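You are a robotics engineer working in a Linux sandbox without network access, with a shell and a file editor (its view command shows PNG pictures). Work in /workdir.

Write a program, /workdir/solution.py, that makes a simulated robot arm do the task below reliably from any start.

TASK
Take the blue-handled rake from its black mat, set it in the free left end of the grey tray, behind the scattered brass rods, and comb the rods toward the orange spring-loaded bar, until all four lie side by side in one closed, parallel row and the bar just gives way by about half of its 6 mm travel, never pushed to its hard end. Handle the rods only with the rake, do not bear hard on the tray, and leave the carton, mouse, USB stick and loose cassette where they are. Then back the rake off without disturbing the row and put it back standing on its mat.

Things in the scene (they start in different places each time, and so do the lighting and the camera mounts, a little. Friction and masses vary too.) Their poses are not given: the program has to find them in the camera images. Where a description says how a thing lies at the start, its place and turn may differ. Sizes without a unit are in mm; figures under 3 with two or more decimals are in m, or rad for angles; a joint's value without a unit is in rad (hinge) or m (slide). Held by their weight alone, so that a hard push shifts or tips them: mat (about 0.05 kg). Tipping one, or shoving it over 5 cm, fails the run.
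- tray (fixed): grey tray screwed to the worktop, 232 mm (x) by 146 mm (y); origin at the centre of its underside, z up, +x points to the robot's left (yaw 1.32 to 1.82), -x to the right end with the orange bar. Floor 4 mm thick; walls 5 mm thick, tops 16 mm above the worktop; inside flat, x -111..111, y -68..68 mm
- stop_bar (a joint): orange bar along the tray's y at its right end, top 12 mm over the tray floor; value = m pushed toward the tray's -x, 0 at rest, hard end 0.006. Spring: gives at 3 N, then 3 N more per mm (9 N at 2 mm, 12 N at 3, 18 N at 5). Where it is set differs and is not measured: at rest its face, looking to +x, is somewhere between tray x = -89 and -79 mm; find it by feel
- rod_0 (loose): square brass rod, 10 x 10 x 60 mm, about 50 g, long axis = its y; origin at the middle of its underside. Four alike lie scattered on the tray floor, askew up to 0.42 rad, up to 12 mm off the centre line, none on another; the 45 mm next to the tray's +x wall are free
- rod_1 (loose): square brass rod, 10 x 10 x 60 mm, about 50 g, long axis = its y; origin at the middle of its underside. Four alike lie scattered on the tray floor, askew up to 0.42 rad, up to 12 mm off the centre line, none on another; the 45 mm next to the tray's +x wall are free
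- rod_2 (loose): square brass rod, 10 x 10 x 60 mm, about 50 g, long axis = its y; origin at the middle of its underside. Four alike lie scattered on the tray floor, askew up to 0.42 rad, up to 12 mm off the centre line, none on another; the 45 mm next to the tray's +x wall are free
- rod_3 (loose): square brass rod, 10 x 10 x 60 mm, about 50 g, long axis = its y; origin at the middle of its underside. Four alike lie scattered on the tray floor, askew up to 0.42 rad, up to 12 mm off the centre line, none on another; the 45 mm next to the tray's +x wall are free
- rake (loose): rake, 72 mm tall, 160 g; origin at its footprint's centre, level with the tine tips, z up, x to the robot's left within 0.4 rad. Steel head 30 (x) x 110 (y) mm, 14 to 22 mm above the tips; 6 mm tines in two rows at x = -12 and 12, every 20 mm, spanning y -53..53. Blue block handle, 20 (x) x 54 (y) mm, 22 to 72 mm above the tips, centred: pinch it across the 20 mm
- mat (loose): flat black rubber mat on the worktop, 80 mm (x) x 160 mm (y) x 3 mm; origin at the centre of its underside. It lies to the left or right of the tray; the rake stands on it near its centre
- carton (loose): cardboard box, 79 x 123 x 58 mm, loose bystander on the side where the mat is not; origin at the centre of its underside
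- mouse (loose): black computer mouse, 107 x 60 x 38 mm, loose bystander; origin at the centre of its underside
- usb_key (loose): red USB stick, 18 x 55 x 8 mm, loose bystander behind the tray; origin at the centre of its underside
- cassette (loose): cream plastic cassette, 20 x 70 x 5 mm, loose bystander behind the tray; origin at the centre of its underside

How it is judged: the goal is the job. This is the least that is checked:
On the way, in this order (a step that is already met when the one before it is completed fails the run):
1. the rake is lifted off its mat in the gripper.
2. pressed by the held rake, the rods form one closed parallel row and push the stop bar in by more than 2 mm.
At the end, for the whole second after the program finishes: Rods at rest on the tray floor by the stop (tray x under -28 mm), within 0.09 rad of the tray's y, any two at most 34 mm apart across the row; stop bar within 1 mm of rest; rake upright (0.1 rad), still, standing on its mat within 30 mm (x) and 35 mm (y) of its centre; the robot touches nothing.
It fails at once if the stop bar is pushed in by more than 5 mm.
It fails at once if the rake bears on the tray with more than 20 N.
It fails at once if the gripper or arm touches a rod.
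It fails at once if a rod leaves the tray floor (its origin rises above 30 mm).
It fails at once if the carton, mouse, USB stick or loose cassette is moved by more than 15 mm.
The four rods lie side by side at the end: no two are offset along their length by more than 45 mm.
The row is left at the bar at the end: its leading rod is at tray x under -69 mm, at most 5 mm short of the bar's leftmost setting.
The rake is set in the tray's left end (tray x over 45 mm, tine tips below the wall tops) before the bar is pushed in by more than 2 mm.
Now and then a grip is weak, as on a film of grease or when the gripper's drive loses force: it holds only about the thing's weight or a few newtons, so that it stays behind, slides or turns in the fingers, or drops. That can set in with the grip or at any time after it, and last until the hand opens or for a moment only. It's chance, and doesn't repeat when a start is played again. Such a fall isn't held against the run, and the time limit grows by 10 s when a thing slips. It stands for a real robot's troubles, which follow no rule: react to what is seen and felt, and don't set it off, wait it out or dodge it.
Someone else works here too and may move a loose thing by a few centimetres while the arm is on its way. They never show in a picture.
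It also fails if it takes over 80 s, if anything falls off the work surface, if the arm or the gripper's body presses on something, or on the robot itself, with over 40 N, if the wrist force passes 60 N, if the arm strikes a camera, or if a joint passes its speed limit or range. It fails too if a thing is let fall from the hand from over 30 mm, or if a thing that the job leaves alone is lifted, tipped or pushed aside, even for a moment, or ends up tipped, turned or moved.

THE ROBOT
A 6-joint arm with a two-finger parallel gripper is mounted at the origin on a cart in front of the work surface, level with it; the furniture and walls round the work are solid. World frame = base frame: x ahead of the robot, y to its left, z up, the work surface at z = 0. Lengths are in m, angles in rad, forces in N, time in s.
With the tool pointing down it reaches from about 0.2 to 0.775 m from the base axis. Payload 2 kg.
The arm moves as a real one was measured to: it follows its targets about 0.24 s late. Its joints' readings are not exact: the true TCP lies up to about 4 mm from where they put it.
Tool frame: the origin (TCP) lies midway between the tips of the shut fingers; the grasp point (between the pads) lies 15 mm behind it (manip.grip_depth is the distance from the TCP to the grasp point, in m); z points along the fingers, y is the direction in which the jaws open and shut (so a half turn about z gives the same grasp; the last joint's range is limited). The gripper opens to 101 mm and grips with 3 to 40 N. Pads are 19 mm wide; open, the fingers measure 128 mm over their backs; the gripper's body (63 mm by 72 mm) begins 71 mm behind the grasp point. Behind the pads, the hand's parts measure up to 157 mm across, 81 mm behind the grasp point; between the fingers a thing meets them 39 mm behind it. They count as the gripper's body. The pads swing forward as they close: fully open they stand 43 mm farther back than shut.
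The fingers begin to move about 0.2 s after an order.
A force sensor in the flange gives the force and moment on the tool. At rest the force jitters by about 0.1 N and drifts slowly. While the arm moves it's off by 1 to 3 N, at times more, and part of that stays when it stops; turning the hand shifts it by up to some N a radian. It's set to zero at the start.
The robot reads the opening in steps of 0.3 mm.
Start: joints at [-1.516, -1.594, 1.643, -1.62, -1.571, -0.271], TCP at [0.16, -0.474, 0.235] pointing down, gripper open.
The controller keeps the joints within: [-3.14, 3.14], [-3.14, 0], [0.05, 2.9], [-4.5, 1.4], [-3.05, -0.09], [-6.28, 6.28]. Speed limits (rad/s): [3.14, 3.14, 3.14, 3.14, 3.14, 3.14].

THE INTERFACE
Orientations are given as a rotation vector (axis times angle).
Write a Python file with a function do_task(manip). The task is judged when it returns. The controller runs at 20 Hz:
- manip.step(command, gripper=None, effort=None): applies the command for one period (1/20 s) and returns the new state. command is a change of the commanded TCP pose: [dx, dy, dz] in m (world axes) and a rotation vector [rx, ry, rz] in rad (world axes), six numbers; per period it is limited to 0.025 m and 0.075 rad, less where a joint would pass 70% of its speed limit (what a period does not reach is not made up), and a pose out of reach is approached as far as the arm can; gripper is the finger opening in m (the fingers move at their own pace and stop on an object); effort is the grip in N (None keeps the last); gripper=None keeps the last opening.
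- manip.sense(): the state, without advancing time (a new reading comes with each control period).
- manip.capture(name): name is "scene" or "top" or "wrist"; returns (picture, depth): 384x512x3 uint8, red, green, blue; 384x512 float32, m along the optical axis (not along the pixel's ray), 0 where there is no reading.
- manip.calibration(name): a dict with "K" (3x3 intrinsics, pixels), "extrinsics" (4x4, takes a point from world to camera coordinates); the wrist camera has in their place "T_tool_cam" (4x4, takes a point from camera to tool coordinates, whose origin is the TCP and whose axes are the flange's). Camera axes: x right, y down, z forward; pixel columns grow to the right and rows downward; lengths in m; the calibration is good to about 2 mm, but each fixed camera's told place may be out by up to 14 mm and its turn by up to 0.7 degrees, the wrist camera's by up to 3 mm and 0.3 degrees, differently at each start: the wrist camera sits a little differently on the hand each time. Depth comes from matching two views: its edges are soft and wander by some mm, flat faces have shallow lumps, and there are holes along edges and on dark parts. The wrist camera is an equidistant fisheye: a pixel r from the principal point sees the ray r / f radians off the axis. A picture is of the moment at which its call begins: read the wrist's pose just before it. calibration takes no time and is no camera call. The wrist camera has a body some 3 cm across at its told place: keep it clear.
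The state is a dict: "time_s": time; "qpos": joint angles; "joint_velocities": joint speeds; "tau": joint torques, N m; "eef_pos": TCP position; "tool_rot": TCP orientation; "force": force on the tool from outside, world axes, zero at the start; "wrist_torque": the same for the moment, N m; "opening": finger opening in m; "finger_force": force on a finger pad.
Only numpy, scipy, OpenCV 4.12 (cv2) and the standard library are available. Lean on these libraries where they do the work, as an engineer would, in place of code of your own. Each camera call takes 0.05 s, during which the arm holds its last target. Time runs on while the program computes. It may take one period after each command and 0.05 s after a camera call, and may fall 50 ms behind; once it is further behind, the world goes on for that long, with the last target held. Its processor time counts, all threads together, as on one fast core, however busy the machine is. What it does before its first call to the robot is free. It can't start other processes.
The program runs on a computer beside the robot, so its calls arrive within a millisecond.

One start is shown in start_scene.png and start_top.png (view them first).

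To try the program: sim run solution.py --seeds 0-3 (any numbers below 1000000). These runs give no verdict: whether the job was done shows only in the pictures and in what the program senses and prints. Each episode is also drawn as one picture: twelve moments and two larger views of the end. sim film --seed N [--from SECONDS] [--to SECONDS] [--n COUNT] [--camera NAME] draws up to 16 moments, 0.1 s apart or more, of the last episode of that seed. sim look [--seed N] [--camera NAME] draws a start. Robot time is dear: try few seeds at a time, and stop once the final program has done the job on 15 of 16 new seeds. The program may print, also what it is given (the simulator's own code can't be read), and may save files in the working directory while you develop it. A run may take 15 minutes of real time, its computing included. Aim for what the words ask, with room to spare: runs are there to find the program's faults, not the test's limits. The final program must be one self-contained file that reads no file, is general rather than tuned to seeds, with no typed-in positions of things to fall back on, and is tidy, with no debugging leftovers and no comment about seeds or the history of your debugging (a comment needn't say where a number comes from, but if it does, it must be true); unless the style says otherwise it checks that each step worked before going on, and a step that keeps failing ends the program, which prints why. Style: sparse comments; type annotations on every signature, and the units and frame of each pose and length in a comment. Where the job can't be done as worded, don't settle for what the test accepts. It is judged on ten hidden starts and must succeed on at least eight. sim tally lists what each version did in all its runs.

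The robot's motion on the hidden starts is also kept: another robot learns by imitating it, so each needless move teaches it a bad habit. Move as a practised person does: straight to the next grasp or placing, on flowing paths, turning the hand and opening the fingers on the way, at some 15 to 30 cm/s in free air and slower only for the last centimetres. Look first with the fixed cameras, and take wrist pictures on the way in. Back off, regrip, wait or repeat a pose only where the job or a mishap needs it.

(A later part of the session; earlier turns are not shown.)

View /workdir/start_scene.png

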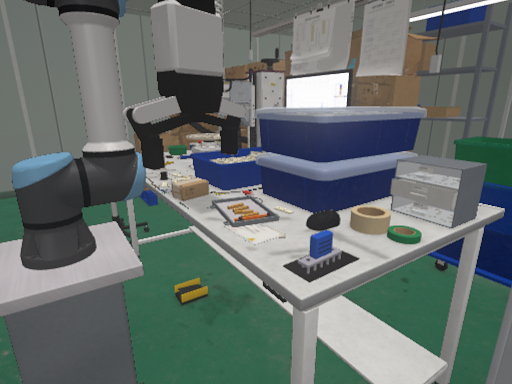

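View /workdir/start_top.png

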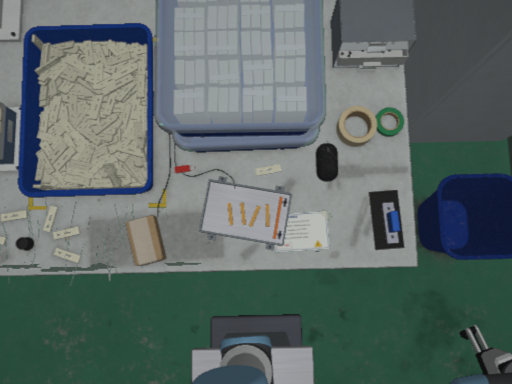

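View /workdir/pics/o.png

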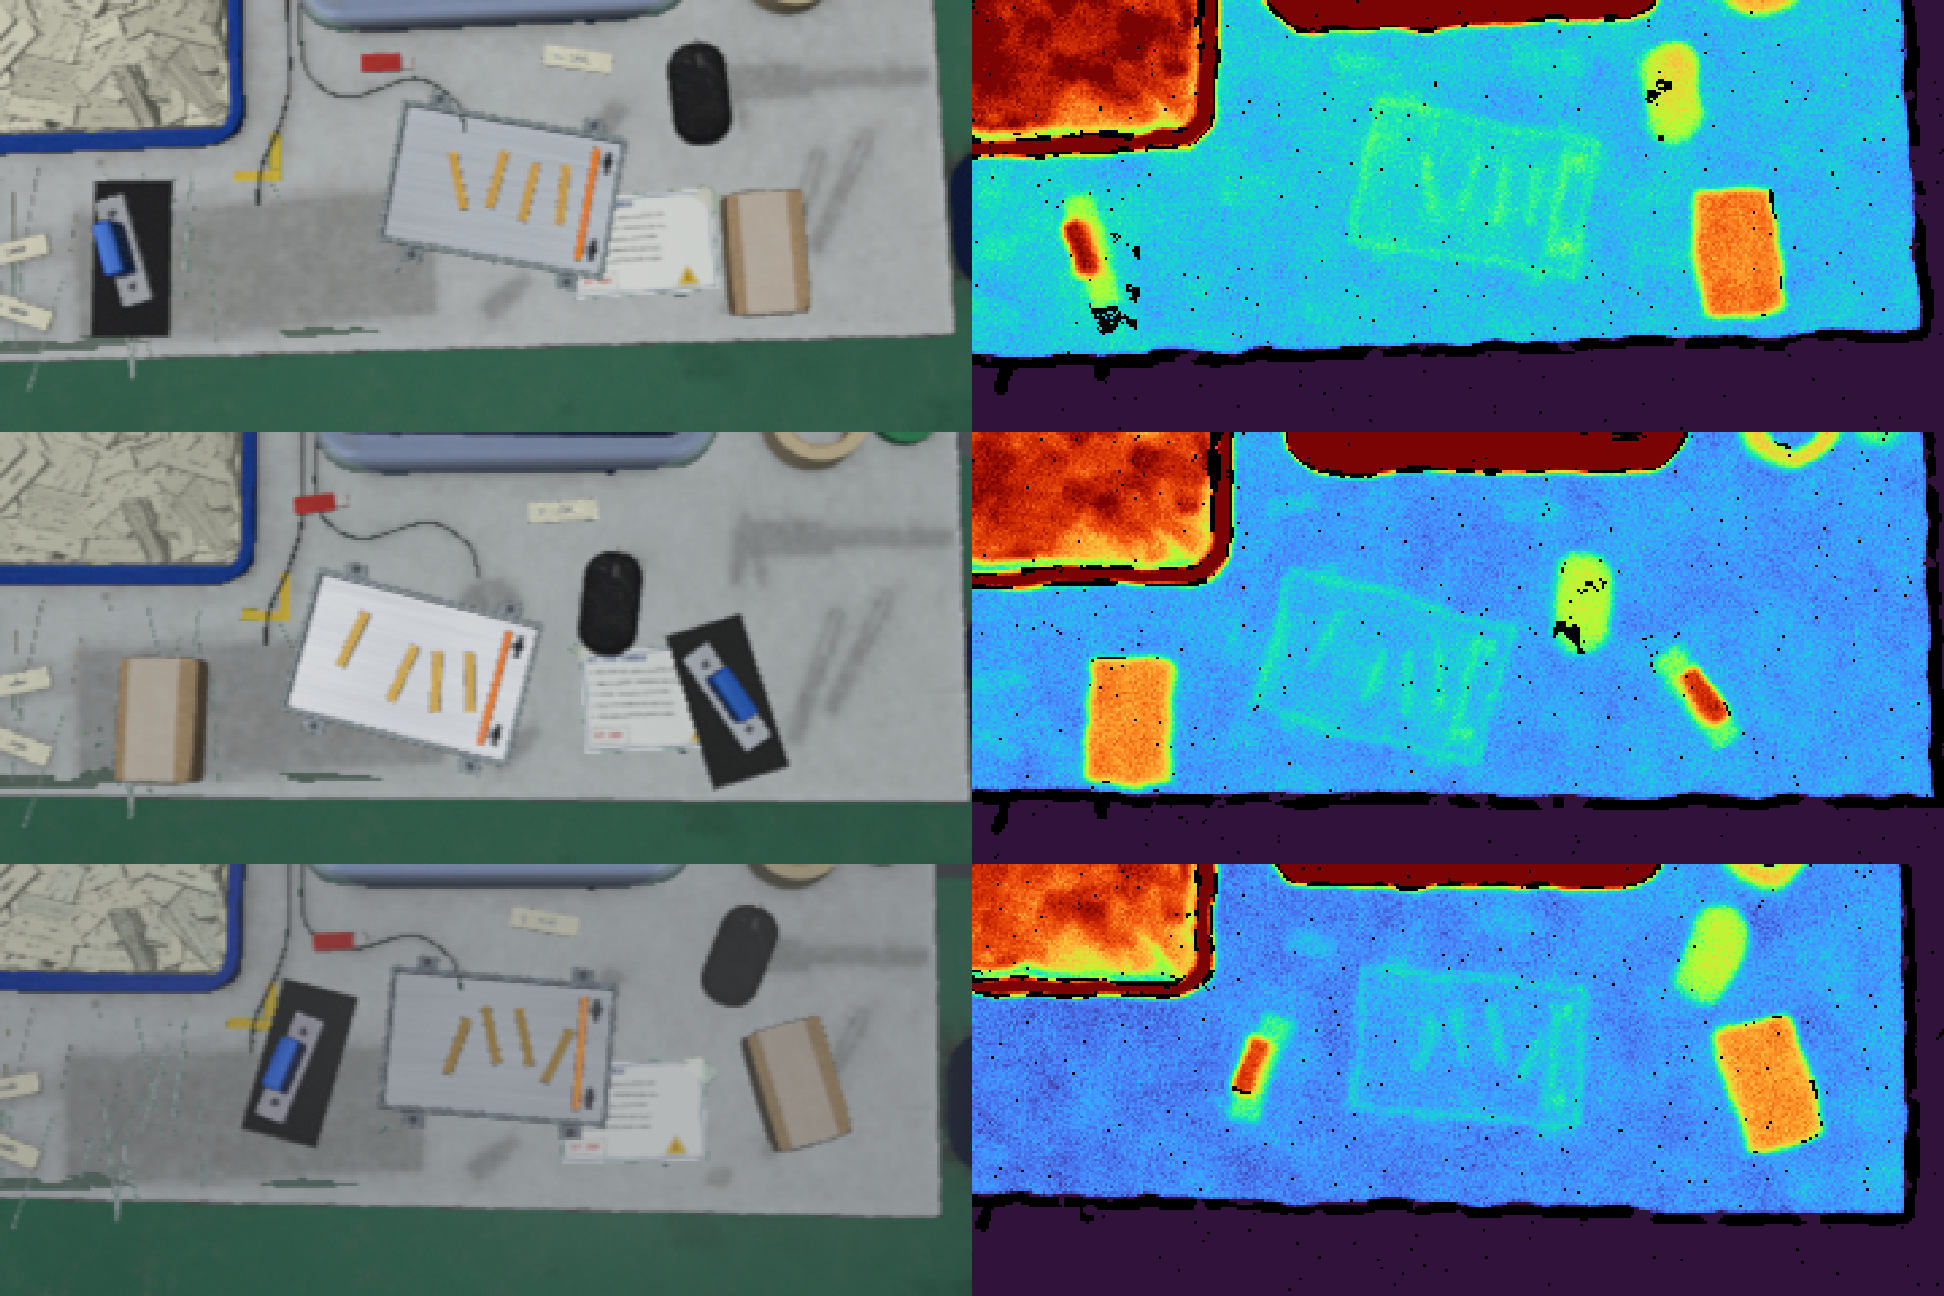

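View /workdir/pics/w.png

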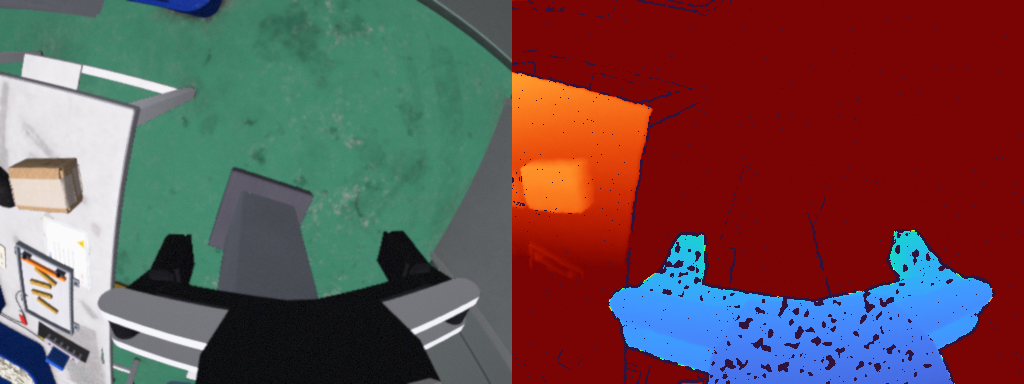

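```bash
cd /workdir; cat > ex.py <<'E'
import numpy as np, pickle, os, cv2
from scipy.spatial.transform import Rotation as R
def rot(yaw): return R.from_euler('z',yaw)*R.from_rotvec([np.pi,0,0])
def do_task(m):
    im,de=m.capture('top'); c=m.calibration('top'); K=c['K'];T=np.linalg.inv(c['extrinsics'])
    v,u=np.indices(de.shape)
    P=np.stack([(u-K[0,2])/K[0,0]*de,(v-K[1,2])/K[1,1]*de,de],-1)@T[:3,:3].T+T[:3,3]
    h=cv2.cvtColor(im,cv2.COLOR_RGB2HSV)
    b=(h[...,0]>100)&(h[...,0]<120)&(h[...,1]>120)&(h[...,2]>130)&(P[...,0]<.52)&(P[...,2]>.04)&(P[...,2]<.1)&(de>0)&(P[...,0]>.3)
    rk=np.median(P[b],0)
    o=(h[...,0]>5)&(h[...,0]<25)&(h[...,1]>110)&(abs(P[...,1])<.17)&(P[...,0]<.55)&(abs(P[...,2])<.04)
    tr=np.median(P[o],0); print(rk,tr)
    s=m.sense(); p=s['eef_pos'].copy(); r=R.from_rotvec(s['tool_rot']); yaw=np.arctan2(*r.as_matrix()[1::-1,0])
    log=[];caps=[]
    def cap(tag):
        s=m.sense(); caps.append((tag,s,m.capture('wrist')))
    def go(q,y,T,every=0):
        nonlocal p,r,yaw
        p0,y0=p.copy(),yaw;n=int(T*20)
        for i in range(1,n+1):
            a=i/n;a=a*a*(3-2*a); t=p0+(q-p0)*a; yaw=y0+(y-y0)*a; rr=rot(yaw)
            s=m.step(np.r_[t-p,(rr*r.inv()).as_rotvec()],gripper=.06); p=t;r=rr; log.append((p.copy(),yaw,s))
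            if every and i%every==0: cap('mv')
    go(np.r_[rk[:2],.17],0,1+np.linalg.norm(rk[:2]-p[:2])/.25,12)
    go(p,0,.6);cap('rake_hi')
    go(np.r_[rk[:2],.10],0,.6,6);go(p,0,.6);cap('rake_lo')
    go(np.r_[tr[0],tr[1]+.1,.10],0,2,10);go(p,0,.6);cap('tray_hi')
    go(np.r_[tr[0],tr[1]+.1,.06],0,.6);go(p,0,.6);cap('tray_lo')
    pickle.dump(dict(top=((im,de),c),cal=m.calibration('wrist'),log=log,caps=caps),open(f'd/ex_{rk[1]:.3f}.pkl','wb'))
E
sim run ex.py --seeds 0-2; ls d pics
cat > v3.py <<'E'
import pickle,numpy as np,cv2,glob
o=[]
for f in sorted(glob.glob('d/ex_*')):
    d=pickle.load(open(f,'rb'))
    cs=[c for c in d['caps'] if c[0]!='mv']
    o.append(np.hstack([c[2][0][...,::-1] for c in cs]))
o.append(np.hstack([cv2.applyColorMap(np.clip((c[2][1]-.1)/.3*255,0,255).astype('u1'),cv2.COLORMAP_TURBO) for c in cs]))
cv2.imwrite('pics/w.png',np.vstack(o))
np.set_printoptions(precision=4,suppress=True,linewidth=200)
for p,y,s in d['log'][::3]: print(round(s['time_s'],2),p,s['eef_pos'],s['force'].round(1),s['opening'])
E
python3 v3.py
```

View /workdir/pics/w.png

```text
seed 0: ran (10.38 s, 0.13 s of it while the program computed)
  peaks (forces smoothed over 0.04 s; joint_speed as a share of its limit): {'wrist_N': 0.7, 'joint_speed': 0.18}
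  printed:
    [ 0.4598681  -0.20671808  0.07451373] [0.48445658 0.07773381 0.01594808]
seed 1: ran (12.1 s)
  peaks (forces smoothed over 0.04 s; joint_speed as a share of its limit): {'wrist_N': 0.69, 'joint_speed': 0.31}
  printed:
    [0.43373423 0.31406604 0.06774178] [0.46703221 0.03319916 0.00486289]
seed 2: ran (12.45 s)
  peaks (forces smoothed over 0.04 s; joint_speed as a share of its limit): {'wrist_N': 0.7, 'joint_speed': 0.31}
  printed:
    [0.47272921 0.38779434 0.08248853] [ 0.51949747 -0.05050448  0.02015231]
seed 0 drawn, picture: /workdir/pics/film_11_0.png
seed 1 drawn, picture: /workdir/pics/film_11_1.png
seed 2 drawn, picture: /workdir/pics/film_11_2.png
3 run
d:
ex_-0.207.pkl
ex_0.314.pkl
ex_0.388.pkl
start0.pkl
start1.pkl
start2.pkl
start3.pkl
start4.pkl
start5.pkl
start6.pkl
start7.pkl

pics:
film_11_0.png
film_11_1.png
film_11_2.png
o.png
s.png
w.png
0.1 [ 0.1601 -0.4734  0.235 ] [ 0.16   -0.4737  0.235 ] [ 0.1 -0.1 -0.2] 0.100792
0.25 [ 0.1617 -0.469   0.2346] [ 0.1602 -0.4733  0.235 ] [ 0.3 -0.7  0. ] 0.100792
0.4 [ 0.1651 -0.4598  0.2339] [ 0.1612 -0.4704  0.2347] [-0.1 -0.7  0.1] 0.090128
0.55 [ 0.1701 -0.4459  0.2329] [ 0.1638 -0.4635  0.2342] [-0.2 -0.8  0.5] 0.071896
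0.75 [ 0.1767 -0.4279  0.2315] [ 0.1696 -0.4477  0.2331] [ 0.4 -0.8 -0.4] 0.059856
0.9 [ 0.1846 -0.406   0.2299] [ 0.1745 -0.4343  0.2321] [-0.2 -1.1  0.1] 0.059856
1.05 [ 0.1939 -0.3805  0.228 ] [ 0.1812 -0.416   0.2308] [ 0.2 -1.1  0.2] 0.059856
1.2 [ 0.2043 -0.3519  0.2258] [ 0.1897 -0.3931  0.2292] [-0.7 -0.3 -0.1] 0.059856
1.4 [ 0.2157 -0.3204  0.2234] [ 0.2029 -0.3574  0.2266] [ 0.8 -0.1 -0.8] 0.059856
1.55 [ 0.228  -0.2864  0.2209] [ 0.212  -0.3326  0.2247] [ 0.1 -0.5 -0.5] 0.059856
1.7 [ 0.2411 -0.2503  0.2181] [ 0.2231 -0.3028  0.2225] [-0.2 -0.6 -0.4] 0.059856
1.85 [ 0.2549 -0.2124  0.2153] [ 0.2357 -0.269   0.22  ] [ 0.2  0.  -0.5] 0.059856
2.05 [ 0.2691 -0.1731  0.2123] [ 0.2537 -0.2206  0.2163] [ 0.7  0.2 -0. ] 0.059856
2.2 [ 0.2838 -0.1327  0.2093] [ 0.2651 -0.1889  0.2137] [-0.5  0.5 -0.5] 0.059856
2.35 [ 0.2988 -0.0915  0.2062] [ 0.2786 -0.153   0.2109] [0.3 0.7 0. ] 0.059856
2.5 [ 0.3139 -0.0499  0.203 ] [ 0.2932 -0.1138  0.2079] [ 0.   0.2 -0.2] 0.059856
2.7 [ 0.329  -0.0082  0.1999] [ 0.3128 -0.0603  0.2038] [0.4 1.2 0.1] 0.059856
2.85 [0.344  0.0331 0.1968] [ 0.3247 -0.0261  0.2013] [-0.7  1.1 -0.3] 0.059856
3.0 [0.3588 0.0738 0.1937] [0.3384 0.011  0.1986] [0.1 0.4 0.8] 0.059856
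3.15 [0.3732 0.1136 0.1907] [0.3528 0.0502 0.1958] [0.8 0.6 0.8] 0.059856
3.35 [0.3871 0.152  0.1878] [0.3716 0.1023 0.1921] [1.3 1.3 0.4] 0.059856
3.5 [0.4005 0.1887 0.185 ] [0.3827 0.1347 0.1896] [-0.1  0.9  0.2] 0.059856
3.65 [0.4131 0.2234 0.1824] [0.395  0.1686 0.1872] [-0.1  0.7 -0.4] 0.059856
3.8 [0.4248 0.2558 0.18  ] [0.4074 0.2031 0.1847] [-0.   2.3  1.1] 0.059856
4.0 [0.4356 0.2854 0.1777] [0.4229 0.2465 0.1813] [ 0.8  3.1 -0. ] 0.059856
4.15 [0.4452 0.312  0.1757] [0.4317 0.2721 0.1792] [-1.2  1.6 -0.2] 0.059856
4.3 [0.4536 0.3351 0.174 ] [0.4408 0.2974 0.1773] [ 0.4  1.8 -0.1] 0.059856
4.45 [0.4606 0.3545 0.1725] [0.4493 0.3214 0.1754] [-0.1  2.9 -0.1] 0.059856
4.65 [0.4662 0.3698 0.1714] [0.459  0.3485 0.1732] [-0.1  1.7  0.3] 0.059856
4.8 [0.4701 0.3806 0.1705] [0.4638 0.3625 0.1721] [-0.   2.4 -0.2] 0.059856
4.95 [0.4723 0.3866 0.1701] [0.4679 0.374  0.1711] [-0.5  2.2 -0.3] 0.059856
5.1 [0.4727 0.3878 0.17  ] [0.4707 0.382  0.1705] [-0.   1.8 -0.6] 0.059856
5.25 [0.4727 0.3878 0.17  ] [0.4721 0.3859 0.1701] [-0.6  2.2  0.2] 0.059856
5.4 [0.4727 0.3878 0.17  ] [0.4725 0.3872 0.17  ] [-1.   2.2  0.3] 0.059856
5.55 [0.4727 0.3878 0.17  ] [0.4727 0.3876 0.17  ] [-1.   2.   0.2] 0.059856
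5.75 [0.4727 0.3878 0.1686] [0.4727 0.3878 0.17  ] [-1.   1.9  0.4] 0.059856
5.9 [0.4727 0.3878 0.1519] [0.4728 0.3878 0.1684] [-1.   2.5  1. ] 0.059856
6.1 [0.4727 0.3878 0.1263] [0.473  0.3879 0.1522] [-0.5  2.8 -0.2] 0.059856
6.25 [0.4727 0.3878 0.1052] [0.4731 0.388  0.1352] [-0.2  1.8  0.5] 0.059856
6.45 [0.4727 0.3878 0.1   ] [0.4729 0.3878 0.1117] [-0.6  2.5  0.2] 0.059856
6.6 [0.4727 0.3878 0.1   ] [0.4728 0.3878 0.1038] [-0.9  2.1 -0. ] 0.059856
6.75 [0.4727 0.3878 0.1   ] [0.4727 0.3878 0.1011] [0.2 2.7 0.1] 0.059856
6.9 [0.4727 0.3878 0.1   ] [0.4727 0.3878 0.1003] [-0.   2.6  0.3] 0.059856
7.1 [0.4728 0.3872 0.1   ] [0.4727 0.3878 0.1001] [-0.4  2.5  0.4] 0.059856
7.25 [0.474  0.3783 0.1   ] [0.4728 0.387  0.1   ] [-0.9  2.9  0.3] 0.059856
7.4 [0.4765 0.3603 0.1   ] [0.4736 0.3811 0.1   ] [-0.6  3.7  0.1] 0.059856
7.55 [0.48   0.3349 0.1   ] [0.4756 0.3676 0.1   ] [-0.7  3.   0.3] 0.059856
7.75 [0.4843 0.3038 0.1   ] [0.4793 0.3422 0.1001] [-0.4  3.3 -0.7] 0.059856
7.9 [0.4892 0.2687 0.1   ] [0.483  0.3173 0.1001] [-1.7  2.4 -0.2] 0.059856
8.05 [0.4944 0.2313 0.1   ] [0.4876 0.2859 0.1001] [-0.4  3.9  0.7] 0.059856
8.25 [0.4996 0.1934 0.1   ] [0.4939 0.2412 0.1001] [-0.4  3.4  0.1] 0.059856
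8.4 [0.5047 0.1565 0.1   ] [0.4982 0.21   0.1001] [ 0.   3.3 -0.2] 0.059856
8.55 [0.5094 0.1226 0.1   ] [0.5031 0.1756 0.1001] [-0.1  3.1 -0.6] 0.059856
8.75 [0.5135 0.0932 0.1   ] [0.5092 0.1312 0.1   ] [ 0.5  1.8 -1. ] 0.059856
8.9 [0.5167 0.07   0.1   ] [0.5123 0.1059 0.1   ] [ 0.   3.1 -0.1] 0.059856
9.05 [0.5187 0.0549 0.1   ] [0.5154 0.083  0.1   ] [-0.3  2.4  0.3] 0.059856
9.2 [0.5195 0.0495 0.1   ] [0.5177 0.0651 0.1   ] [-0.3  2.8 -0.9] 0.059856
9.4 [0.5195 0.0495 0.1   ] [0.5191 0.0532 0.1   ] [-0.6  2.9  0.1] 0.059856
9.55 [0.5195 0.0495 0.1   ] [0.5194 0.0506 0.1   ] [-0.8  2.6  0.1] 0.059856
9.7 [0.5195 0.0495 0.1   ] [0.5195 0.0498 0.1   ] [-0.7  2.8  0.4] 0.059856
9.85 [0.5195 0.0495 0.1   ] [0.5195 0.0496 0.1   ] [-0.7  2.8  0.3] 0.059856
10.05 [0.5195 0.0495 0.0938] [0.5195 0.0495 0.0997] [-0.6  2.8  0.7] 0.059856
10.2 [0.5195 0.0495 0.08  ] [0.5196 0.0495 0.0956] [-0.6  2.2  0.6] 0.059856
10.35 [0.5195 0.0495 0.0663] [0.5197 0.0495 0.0857] [-0.6  2.5  0.2] 0.059856
10.5 [0.5195 0.0495 0.06  ] [0.5196 0.0495 0.0735] [-0.8  2.5  0.2] 0.059856
10.65 [0.5195 0.0495 0.06  ] [0.5195 0.0495 0.0649] [ 0.2  2.8 -0. ] 0.059856
10.8 [0.5195 0.0495 0.06  ] [0.5195 0.0495 0.0615] [-0.2  2.4  0.6] 0.059856
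10.95 [0.5195 0.0495 0.06  ] [0.5195 0.0495 0.0605] [-0.2  2.   0.2] 0.059856
11.1 [0.5195 0.0495 0.06  ] [0.5195 0.0495 0.0601] [-0.2  2.1  0.3] 0.059856
```

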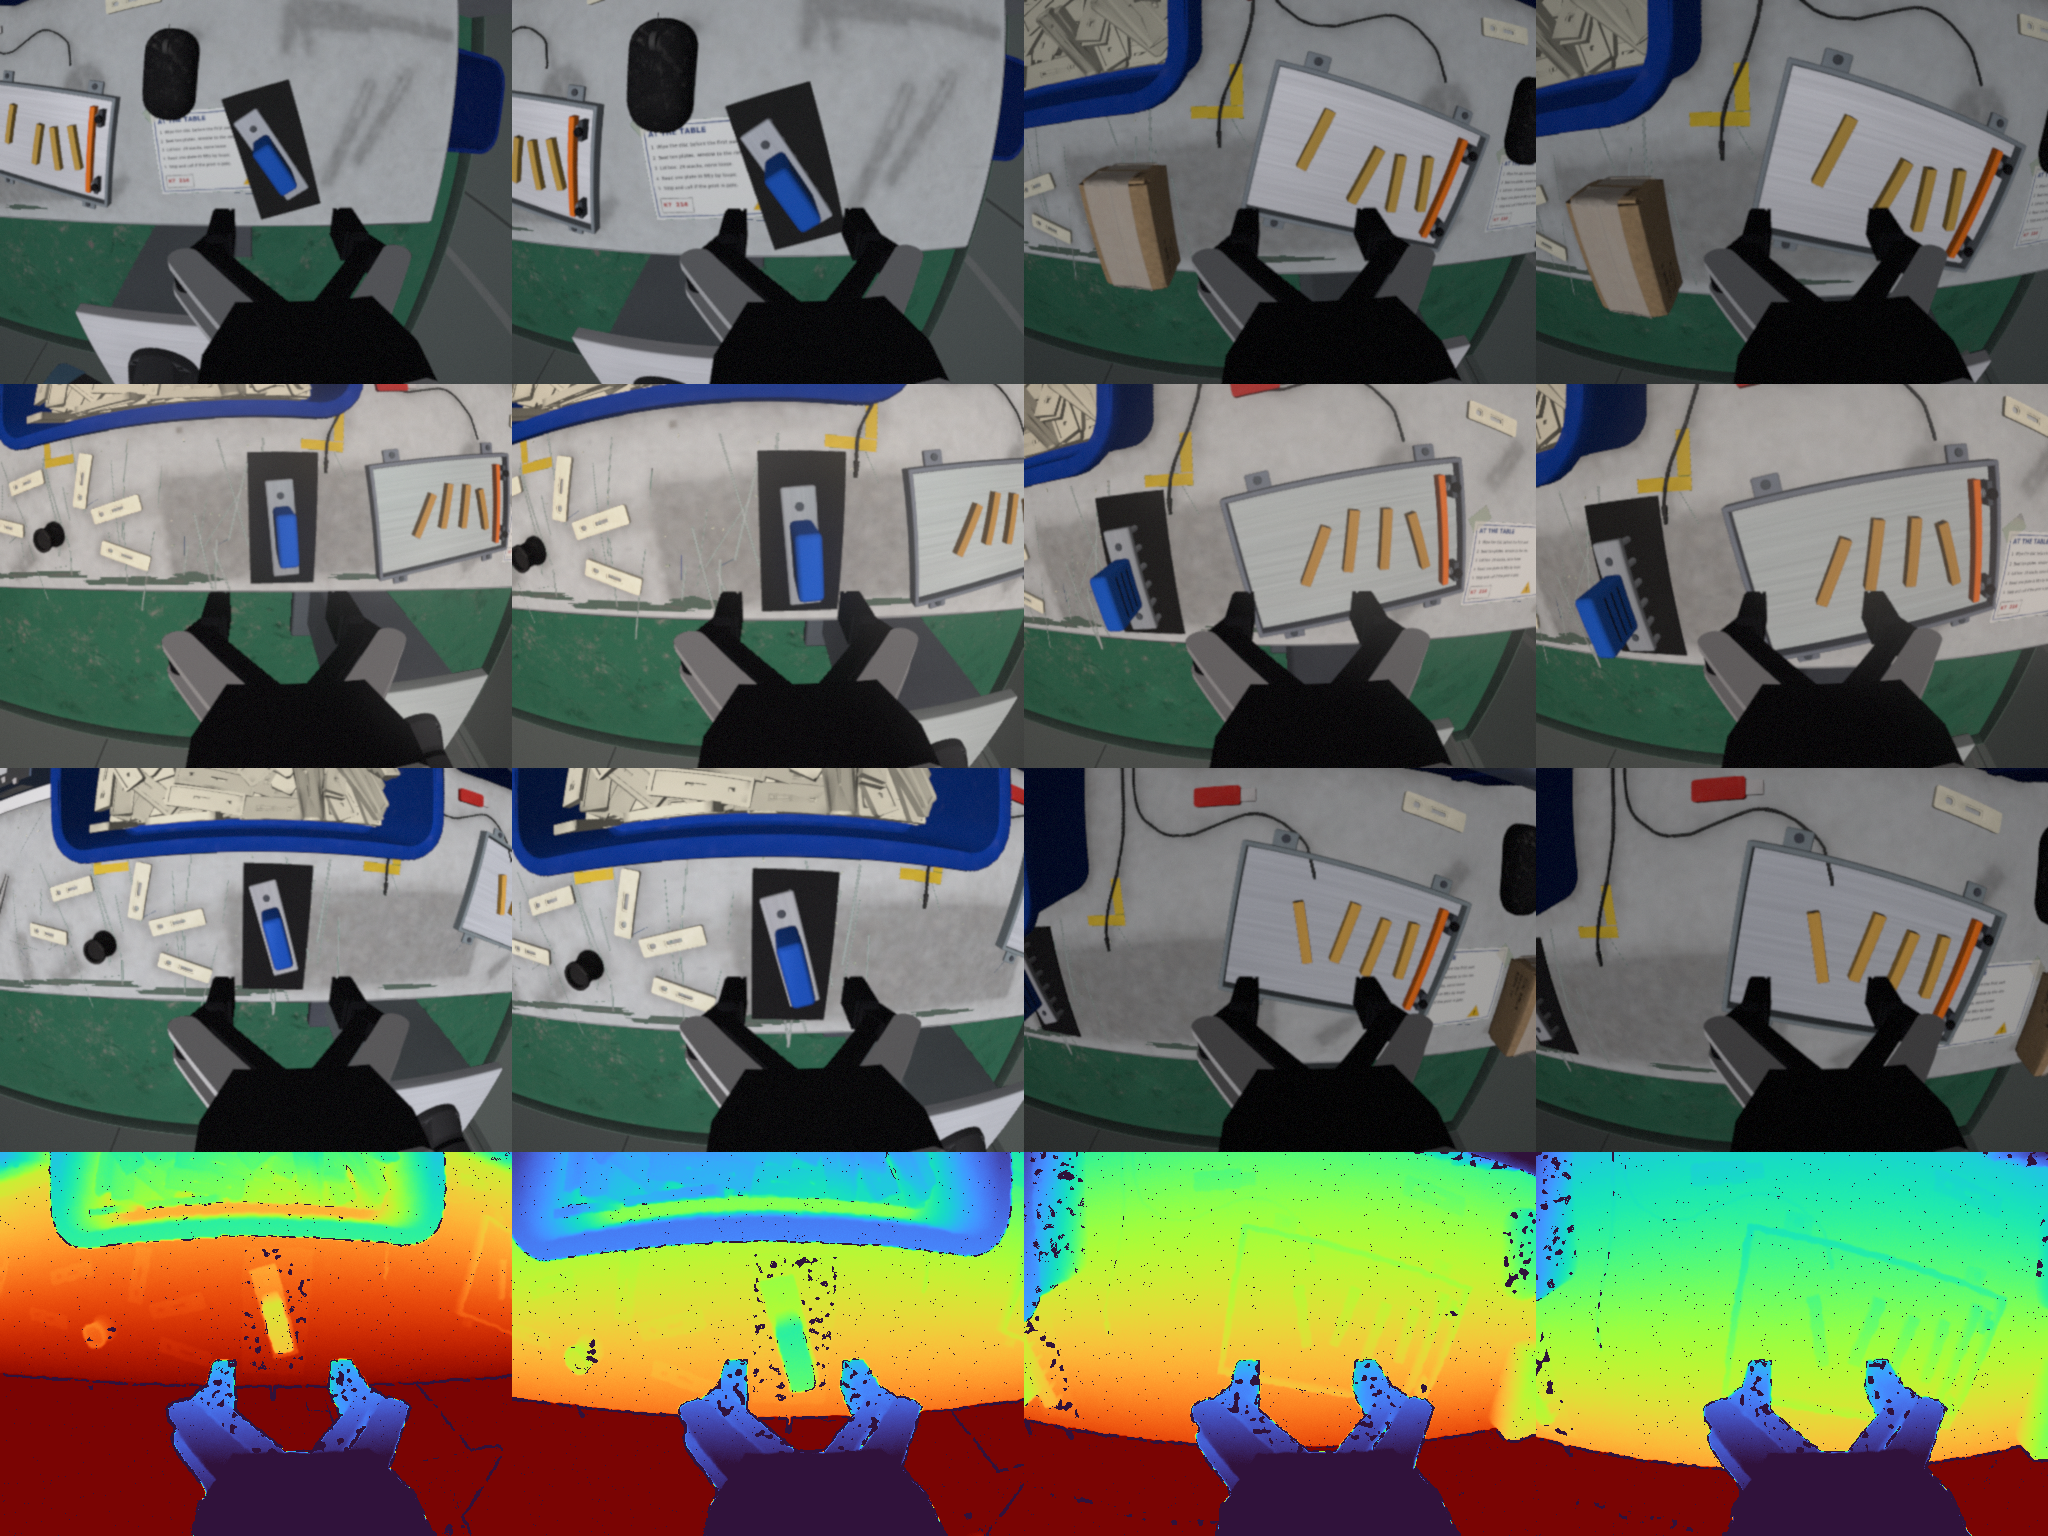

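```bash
cd /workdir; cat > v4.py <<'E'
import pickle,numpy as np,cv2,glob
from scipy.spatial.transform import Rotation as R
o=[]
for f in sorted(glob.glob('d/ex_*')):
    d=pickle.load(open(f,'rb')); K=d['cal']['K']
    v,u=np.indices((384,512)); a=(u-K[0,2])/K[0,0]; b=(v-K[1,2])/K[1,1]; r=np.hypot(a,b)+1e-9
    ray=np.stack([a*np.tan(r)/r,b*np.tan(r)/r,0*a+1],-1)
    row=[]
    for tag,s,(im,de) in d['caps']:
        T=np.eye(4);T[:3,:3]=R.from_rotvec(s['tool_rot']).as_matrix();T[:3,3]=s['eef_pos'];T=T@d['cal']['T_tool_cam']
        P=(ray*de[...,None])@T[:3,:3].T+T[:3,3]
        h=cv2.cvtColor(im,cv2.COLOR_RGB2HSV)
        bl=(h[...,0]>100)&(h[...,0]<120)&(h[...,1]>120)&(P[...,0]<.53)&(P[...,2]>.066)&(P[...,2]<.085)&(de>0)&(P[...,0]>.3)
        t=(abs(P[...,2])<.008)&(de>0)&(P[...,0]<.65)
        pl=np.linalg.lstsq(np.c_[P[t][:,:2]-T[:2,3],np.ones(t.sum())],P[t][:,2],rcond=None)[0] if t.sum()>100 else 0
        print(tag,s['eef_pos'].round(3),bl.sum(),P[bl].mean(0).round(4) if bl.any() else '',np.round(pl,4))
        if tag!='mv':
            z=cv2.applyColorMap(np.clip((P[...,2]+.005)/.035*255,0,255).astype('u1'),cv2.COLORMAP_TURBO); z[de==0]=0; row.append(z)
    o.append(np.hstack(row))
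cv2.imwrite('pics/w.png',np.vstack(o))
E
python3 v4.py
```

View /workdir/pics/w.png

```text
mv [ 0.178 -0.458  0.231] 340 [ 0.4488 -0.2192  0.078 ] [0.0053 0.     0.0056]
mv [ 0.255 -0.39   0.215] 555 [ 0.4517 -0.2168  0.0778] [0.0051 0.0003 0.0061]
mv [ 0.356 -0.301  0.193] 988 [ 0.4548 -0.2136  0.0788] [0.005  0.0017 0.0061]
mv [ 0.437 -0.228  0.175] 1142 [ 0.4581 -0.2099  0.0786] [0.0043 0.0028 0.0061]
rake_hi [ 0.46  -0.207  0.17 ] 1120 [ 0.4592 -0.2088  0.0785] [0.004  0.0029 0.0062]
mv [ 0.46  -0.207  0.162] 1182 [ 0.4592 -0.2088  0.0784] [0.004  0.0031 0.0061]
mv [ 0.46  -0.207  0.122] 1565 [ 0.4597 -0.209   0.0781] [0.0042 0.0032 0.0058]
rake_lo [ 0.46  -0.207  0.1  ] 1904 [ 0.4602 -0.209   0.0781] [0.0045 0.0031 0.0058]
mv [ 0.462 -0.184  0.1  ] 1641 [ 0.4611 -0.2069  0.0781] [0.0044 0.0033 0.0058]
mv [ 0.469 -0.078  0.1  ] 1242 [ 0.4597 -0.2038  0.0765] [0.0042 0.0039 0.0057]
mv [0.478 0.06  0.1  ] 59 [ 0.4628 -0.1912  0.0677] [0.0021 0.0046 0.0057]
mv [0.484 0.16  0.1  ] 0  [0.0032 0.0061 0.0058]
tray_hi [0.484 0.178 0.1  ] 0  [0.0036 0.0062 0.0059]
tray_lo [0.484 0.178 0.06 ] 16 [0.4923 0.1711 0.0819] [0.003  0.0061 0.0057]
mv [ 0.166 -0.455  0.233] 84 [0.4434 0.2915 0.0726] [0.0037 0.0001 0.003 ]
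mv [ 0.197 -0.37   0.227] 105 [0.4437 0.2909 0.0723] [0.0046 0.0001 0.0029]
mv [ 0.245 -0.235  0.216] 182 [0.4447 0.2922 0.0731] [0.0044 0.0005 0.0032]
mv [ 0.301 -0.075  0.202] 353 [0.4422 0.2924 0.0746] [0.0056 0.0023 0.0035]
mv [0.356 0.083 0.189] 724 [0.4433 0.2946 0.0758] [0.0071 0.0025 0.0042]
mv [0.401 0.217 0.179] 1141 [0.4444 0.2974 0.077 ] [0.0053 0.0026 0.0045]
mv [0.429 0.299 0.171] 1052 [0.4451 0.3    0.0772] [0.0036 0.0027 0.0045]
rake_hi [0.434 0.314 0.17 ] 1095 [0.4453 0.3005 0.0773] [0.0037 0.0028 0.0046]
mv [0.434 0.314 0.162] 1162 [0.4453 0.3003 0.0771] [0.0034 0.0026 0.0045]
mv [0.434 0.314 0.122] 1571 [0.4457 0.3004 0.0769] [0.0034 0.0022 0.0044]
rake_lo [0.434 0.314 0.1  ] 1875 [0.4456 0.3004 0.0772] [0.0033 0.0022 0.0045]
mv [0.436 0.303 0.1  ] 1834 [0.446  0.2999 0.077 ] [0.0031 0.002  0.0045]
mv [0.445 0.254 0.1  ] 1254 [0.454  0.2987 0.0767] [0.0026 0.0016 0.0045]
mv [0.457 0.188 0.1  ] 1618 [0.4465 0.2961 0.0762] [0.0003 0.002  0.0045]
mv [0.466 0.142 0.1  ] 1327 [0.4463 0.295  0.0759] [-0.0019  0.0026  0.0044]
tray_hi [0.467 0.133 0.1  ] 1313 [0.4465 0.295  0.0758] [-0.0021  0.0027  0.0044]
tray_lo [0.467 0.133 0.06 ] 1605 [0.4472 0.2944 0.0753] [-0.0038  0.002   0.0045]
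mv [ 0.166 -0.456  0.234] 0  [ 0.0022 -0.0022  0.0014]
mv [ 0.196 -0.376  0.228] 49 [0.4637 0.3735 0.0687] [ 0.0029 -0.0026  0.0015]
mv [ 0.245 -0.245  0.218] 106 [0.4623 0.3746 0.0705] [ 0.0042 -0.0032  0.0021]
mv [ 0.303 -0.087  0.206] 145 [0.4561 0.3733 0.0721] [ 0.0068 -0.0036  0.0028]
mv [0.362 0.077 0.194] 478 [0.4628 0.3771 0.074 ] [ 0.0072 -0.002   0.0028]
mv [0.415 0.225 0.183] 879 [0.4637 0.3789 0.075 ] [ 0.0074 -0.0011  0.0033]
mv [0.455 0.336 0.174] 1059 [0.4651 0.381  0.0759] [0.0064 0.0005 0.0035]
rake_hi [0.473 0.388 0.17 ] 990 [0.465  0.3826 0.0764] [0.0067 0.0009 0.0039]
mv [0.473 0.388 0.163] 1039 [0.465  0.3827 0.0763] [0.0066 0.0008 0.0038]
mv [0.473 0.388 0.122] 1420 [0.4656 0.3828 0.0765] [0.0063 0.0016 0.0038]
rake_lo [0.473 0.388 0.1  ] 1676 [0.4658 0.3829 0.0766] [0.0062 0.0021 0.0039]
mv [0.476 0.368 0.1  ] 1741 [0.466  0.382  0.0761] [0.0068 0.0019 0.0039]
mv [0.489 0.274 0.1  ] 1489 [0.4663 0.3791 0.0752] [0.0068 0.0003 0.0038]
mv [0.506 0.153 0.1  ] 866 [0.4665 0.3772 0.0741] [ 0.0032 -0.0027  0.0035]
mv [0.518 0.065 0.1  ] 98 [0.4484 0.3687 0.071 ] [ 0.0038 -0.0029  0.0038]
tray_hi [0.519 0.05  0.1  ] 3 [0.4437 0.3658 0.0667] [ 0.004  -0.0028  0.0038]
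tray_lo [0.519 0.049 0.06 ] 13 [0.5271 0.0506 0.0816] [ 0.0032 -0.0034  0.0038]
```

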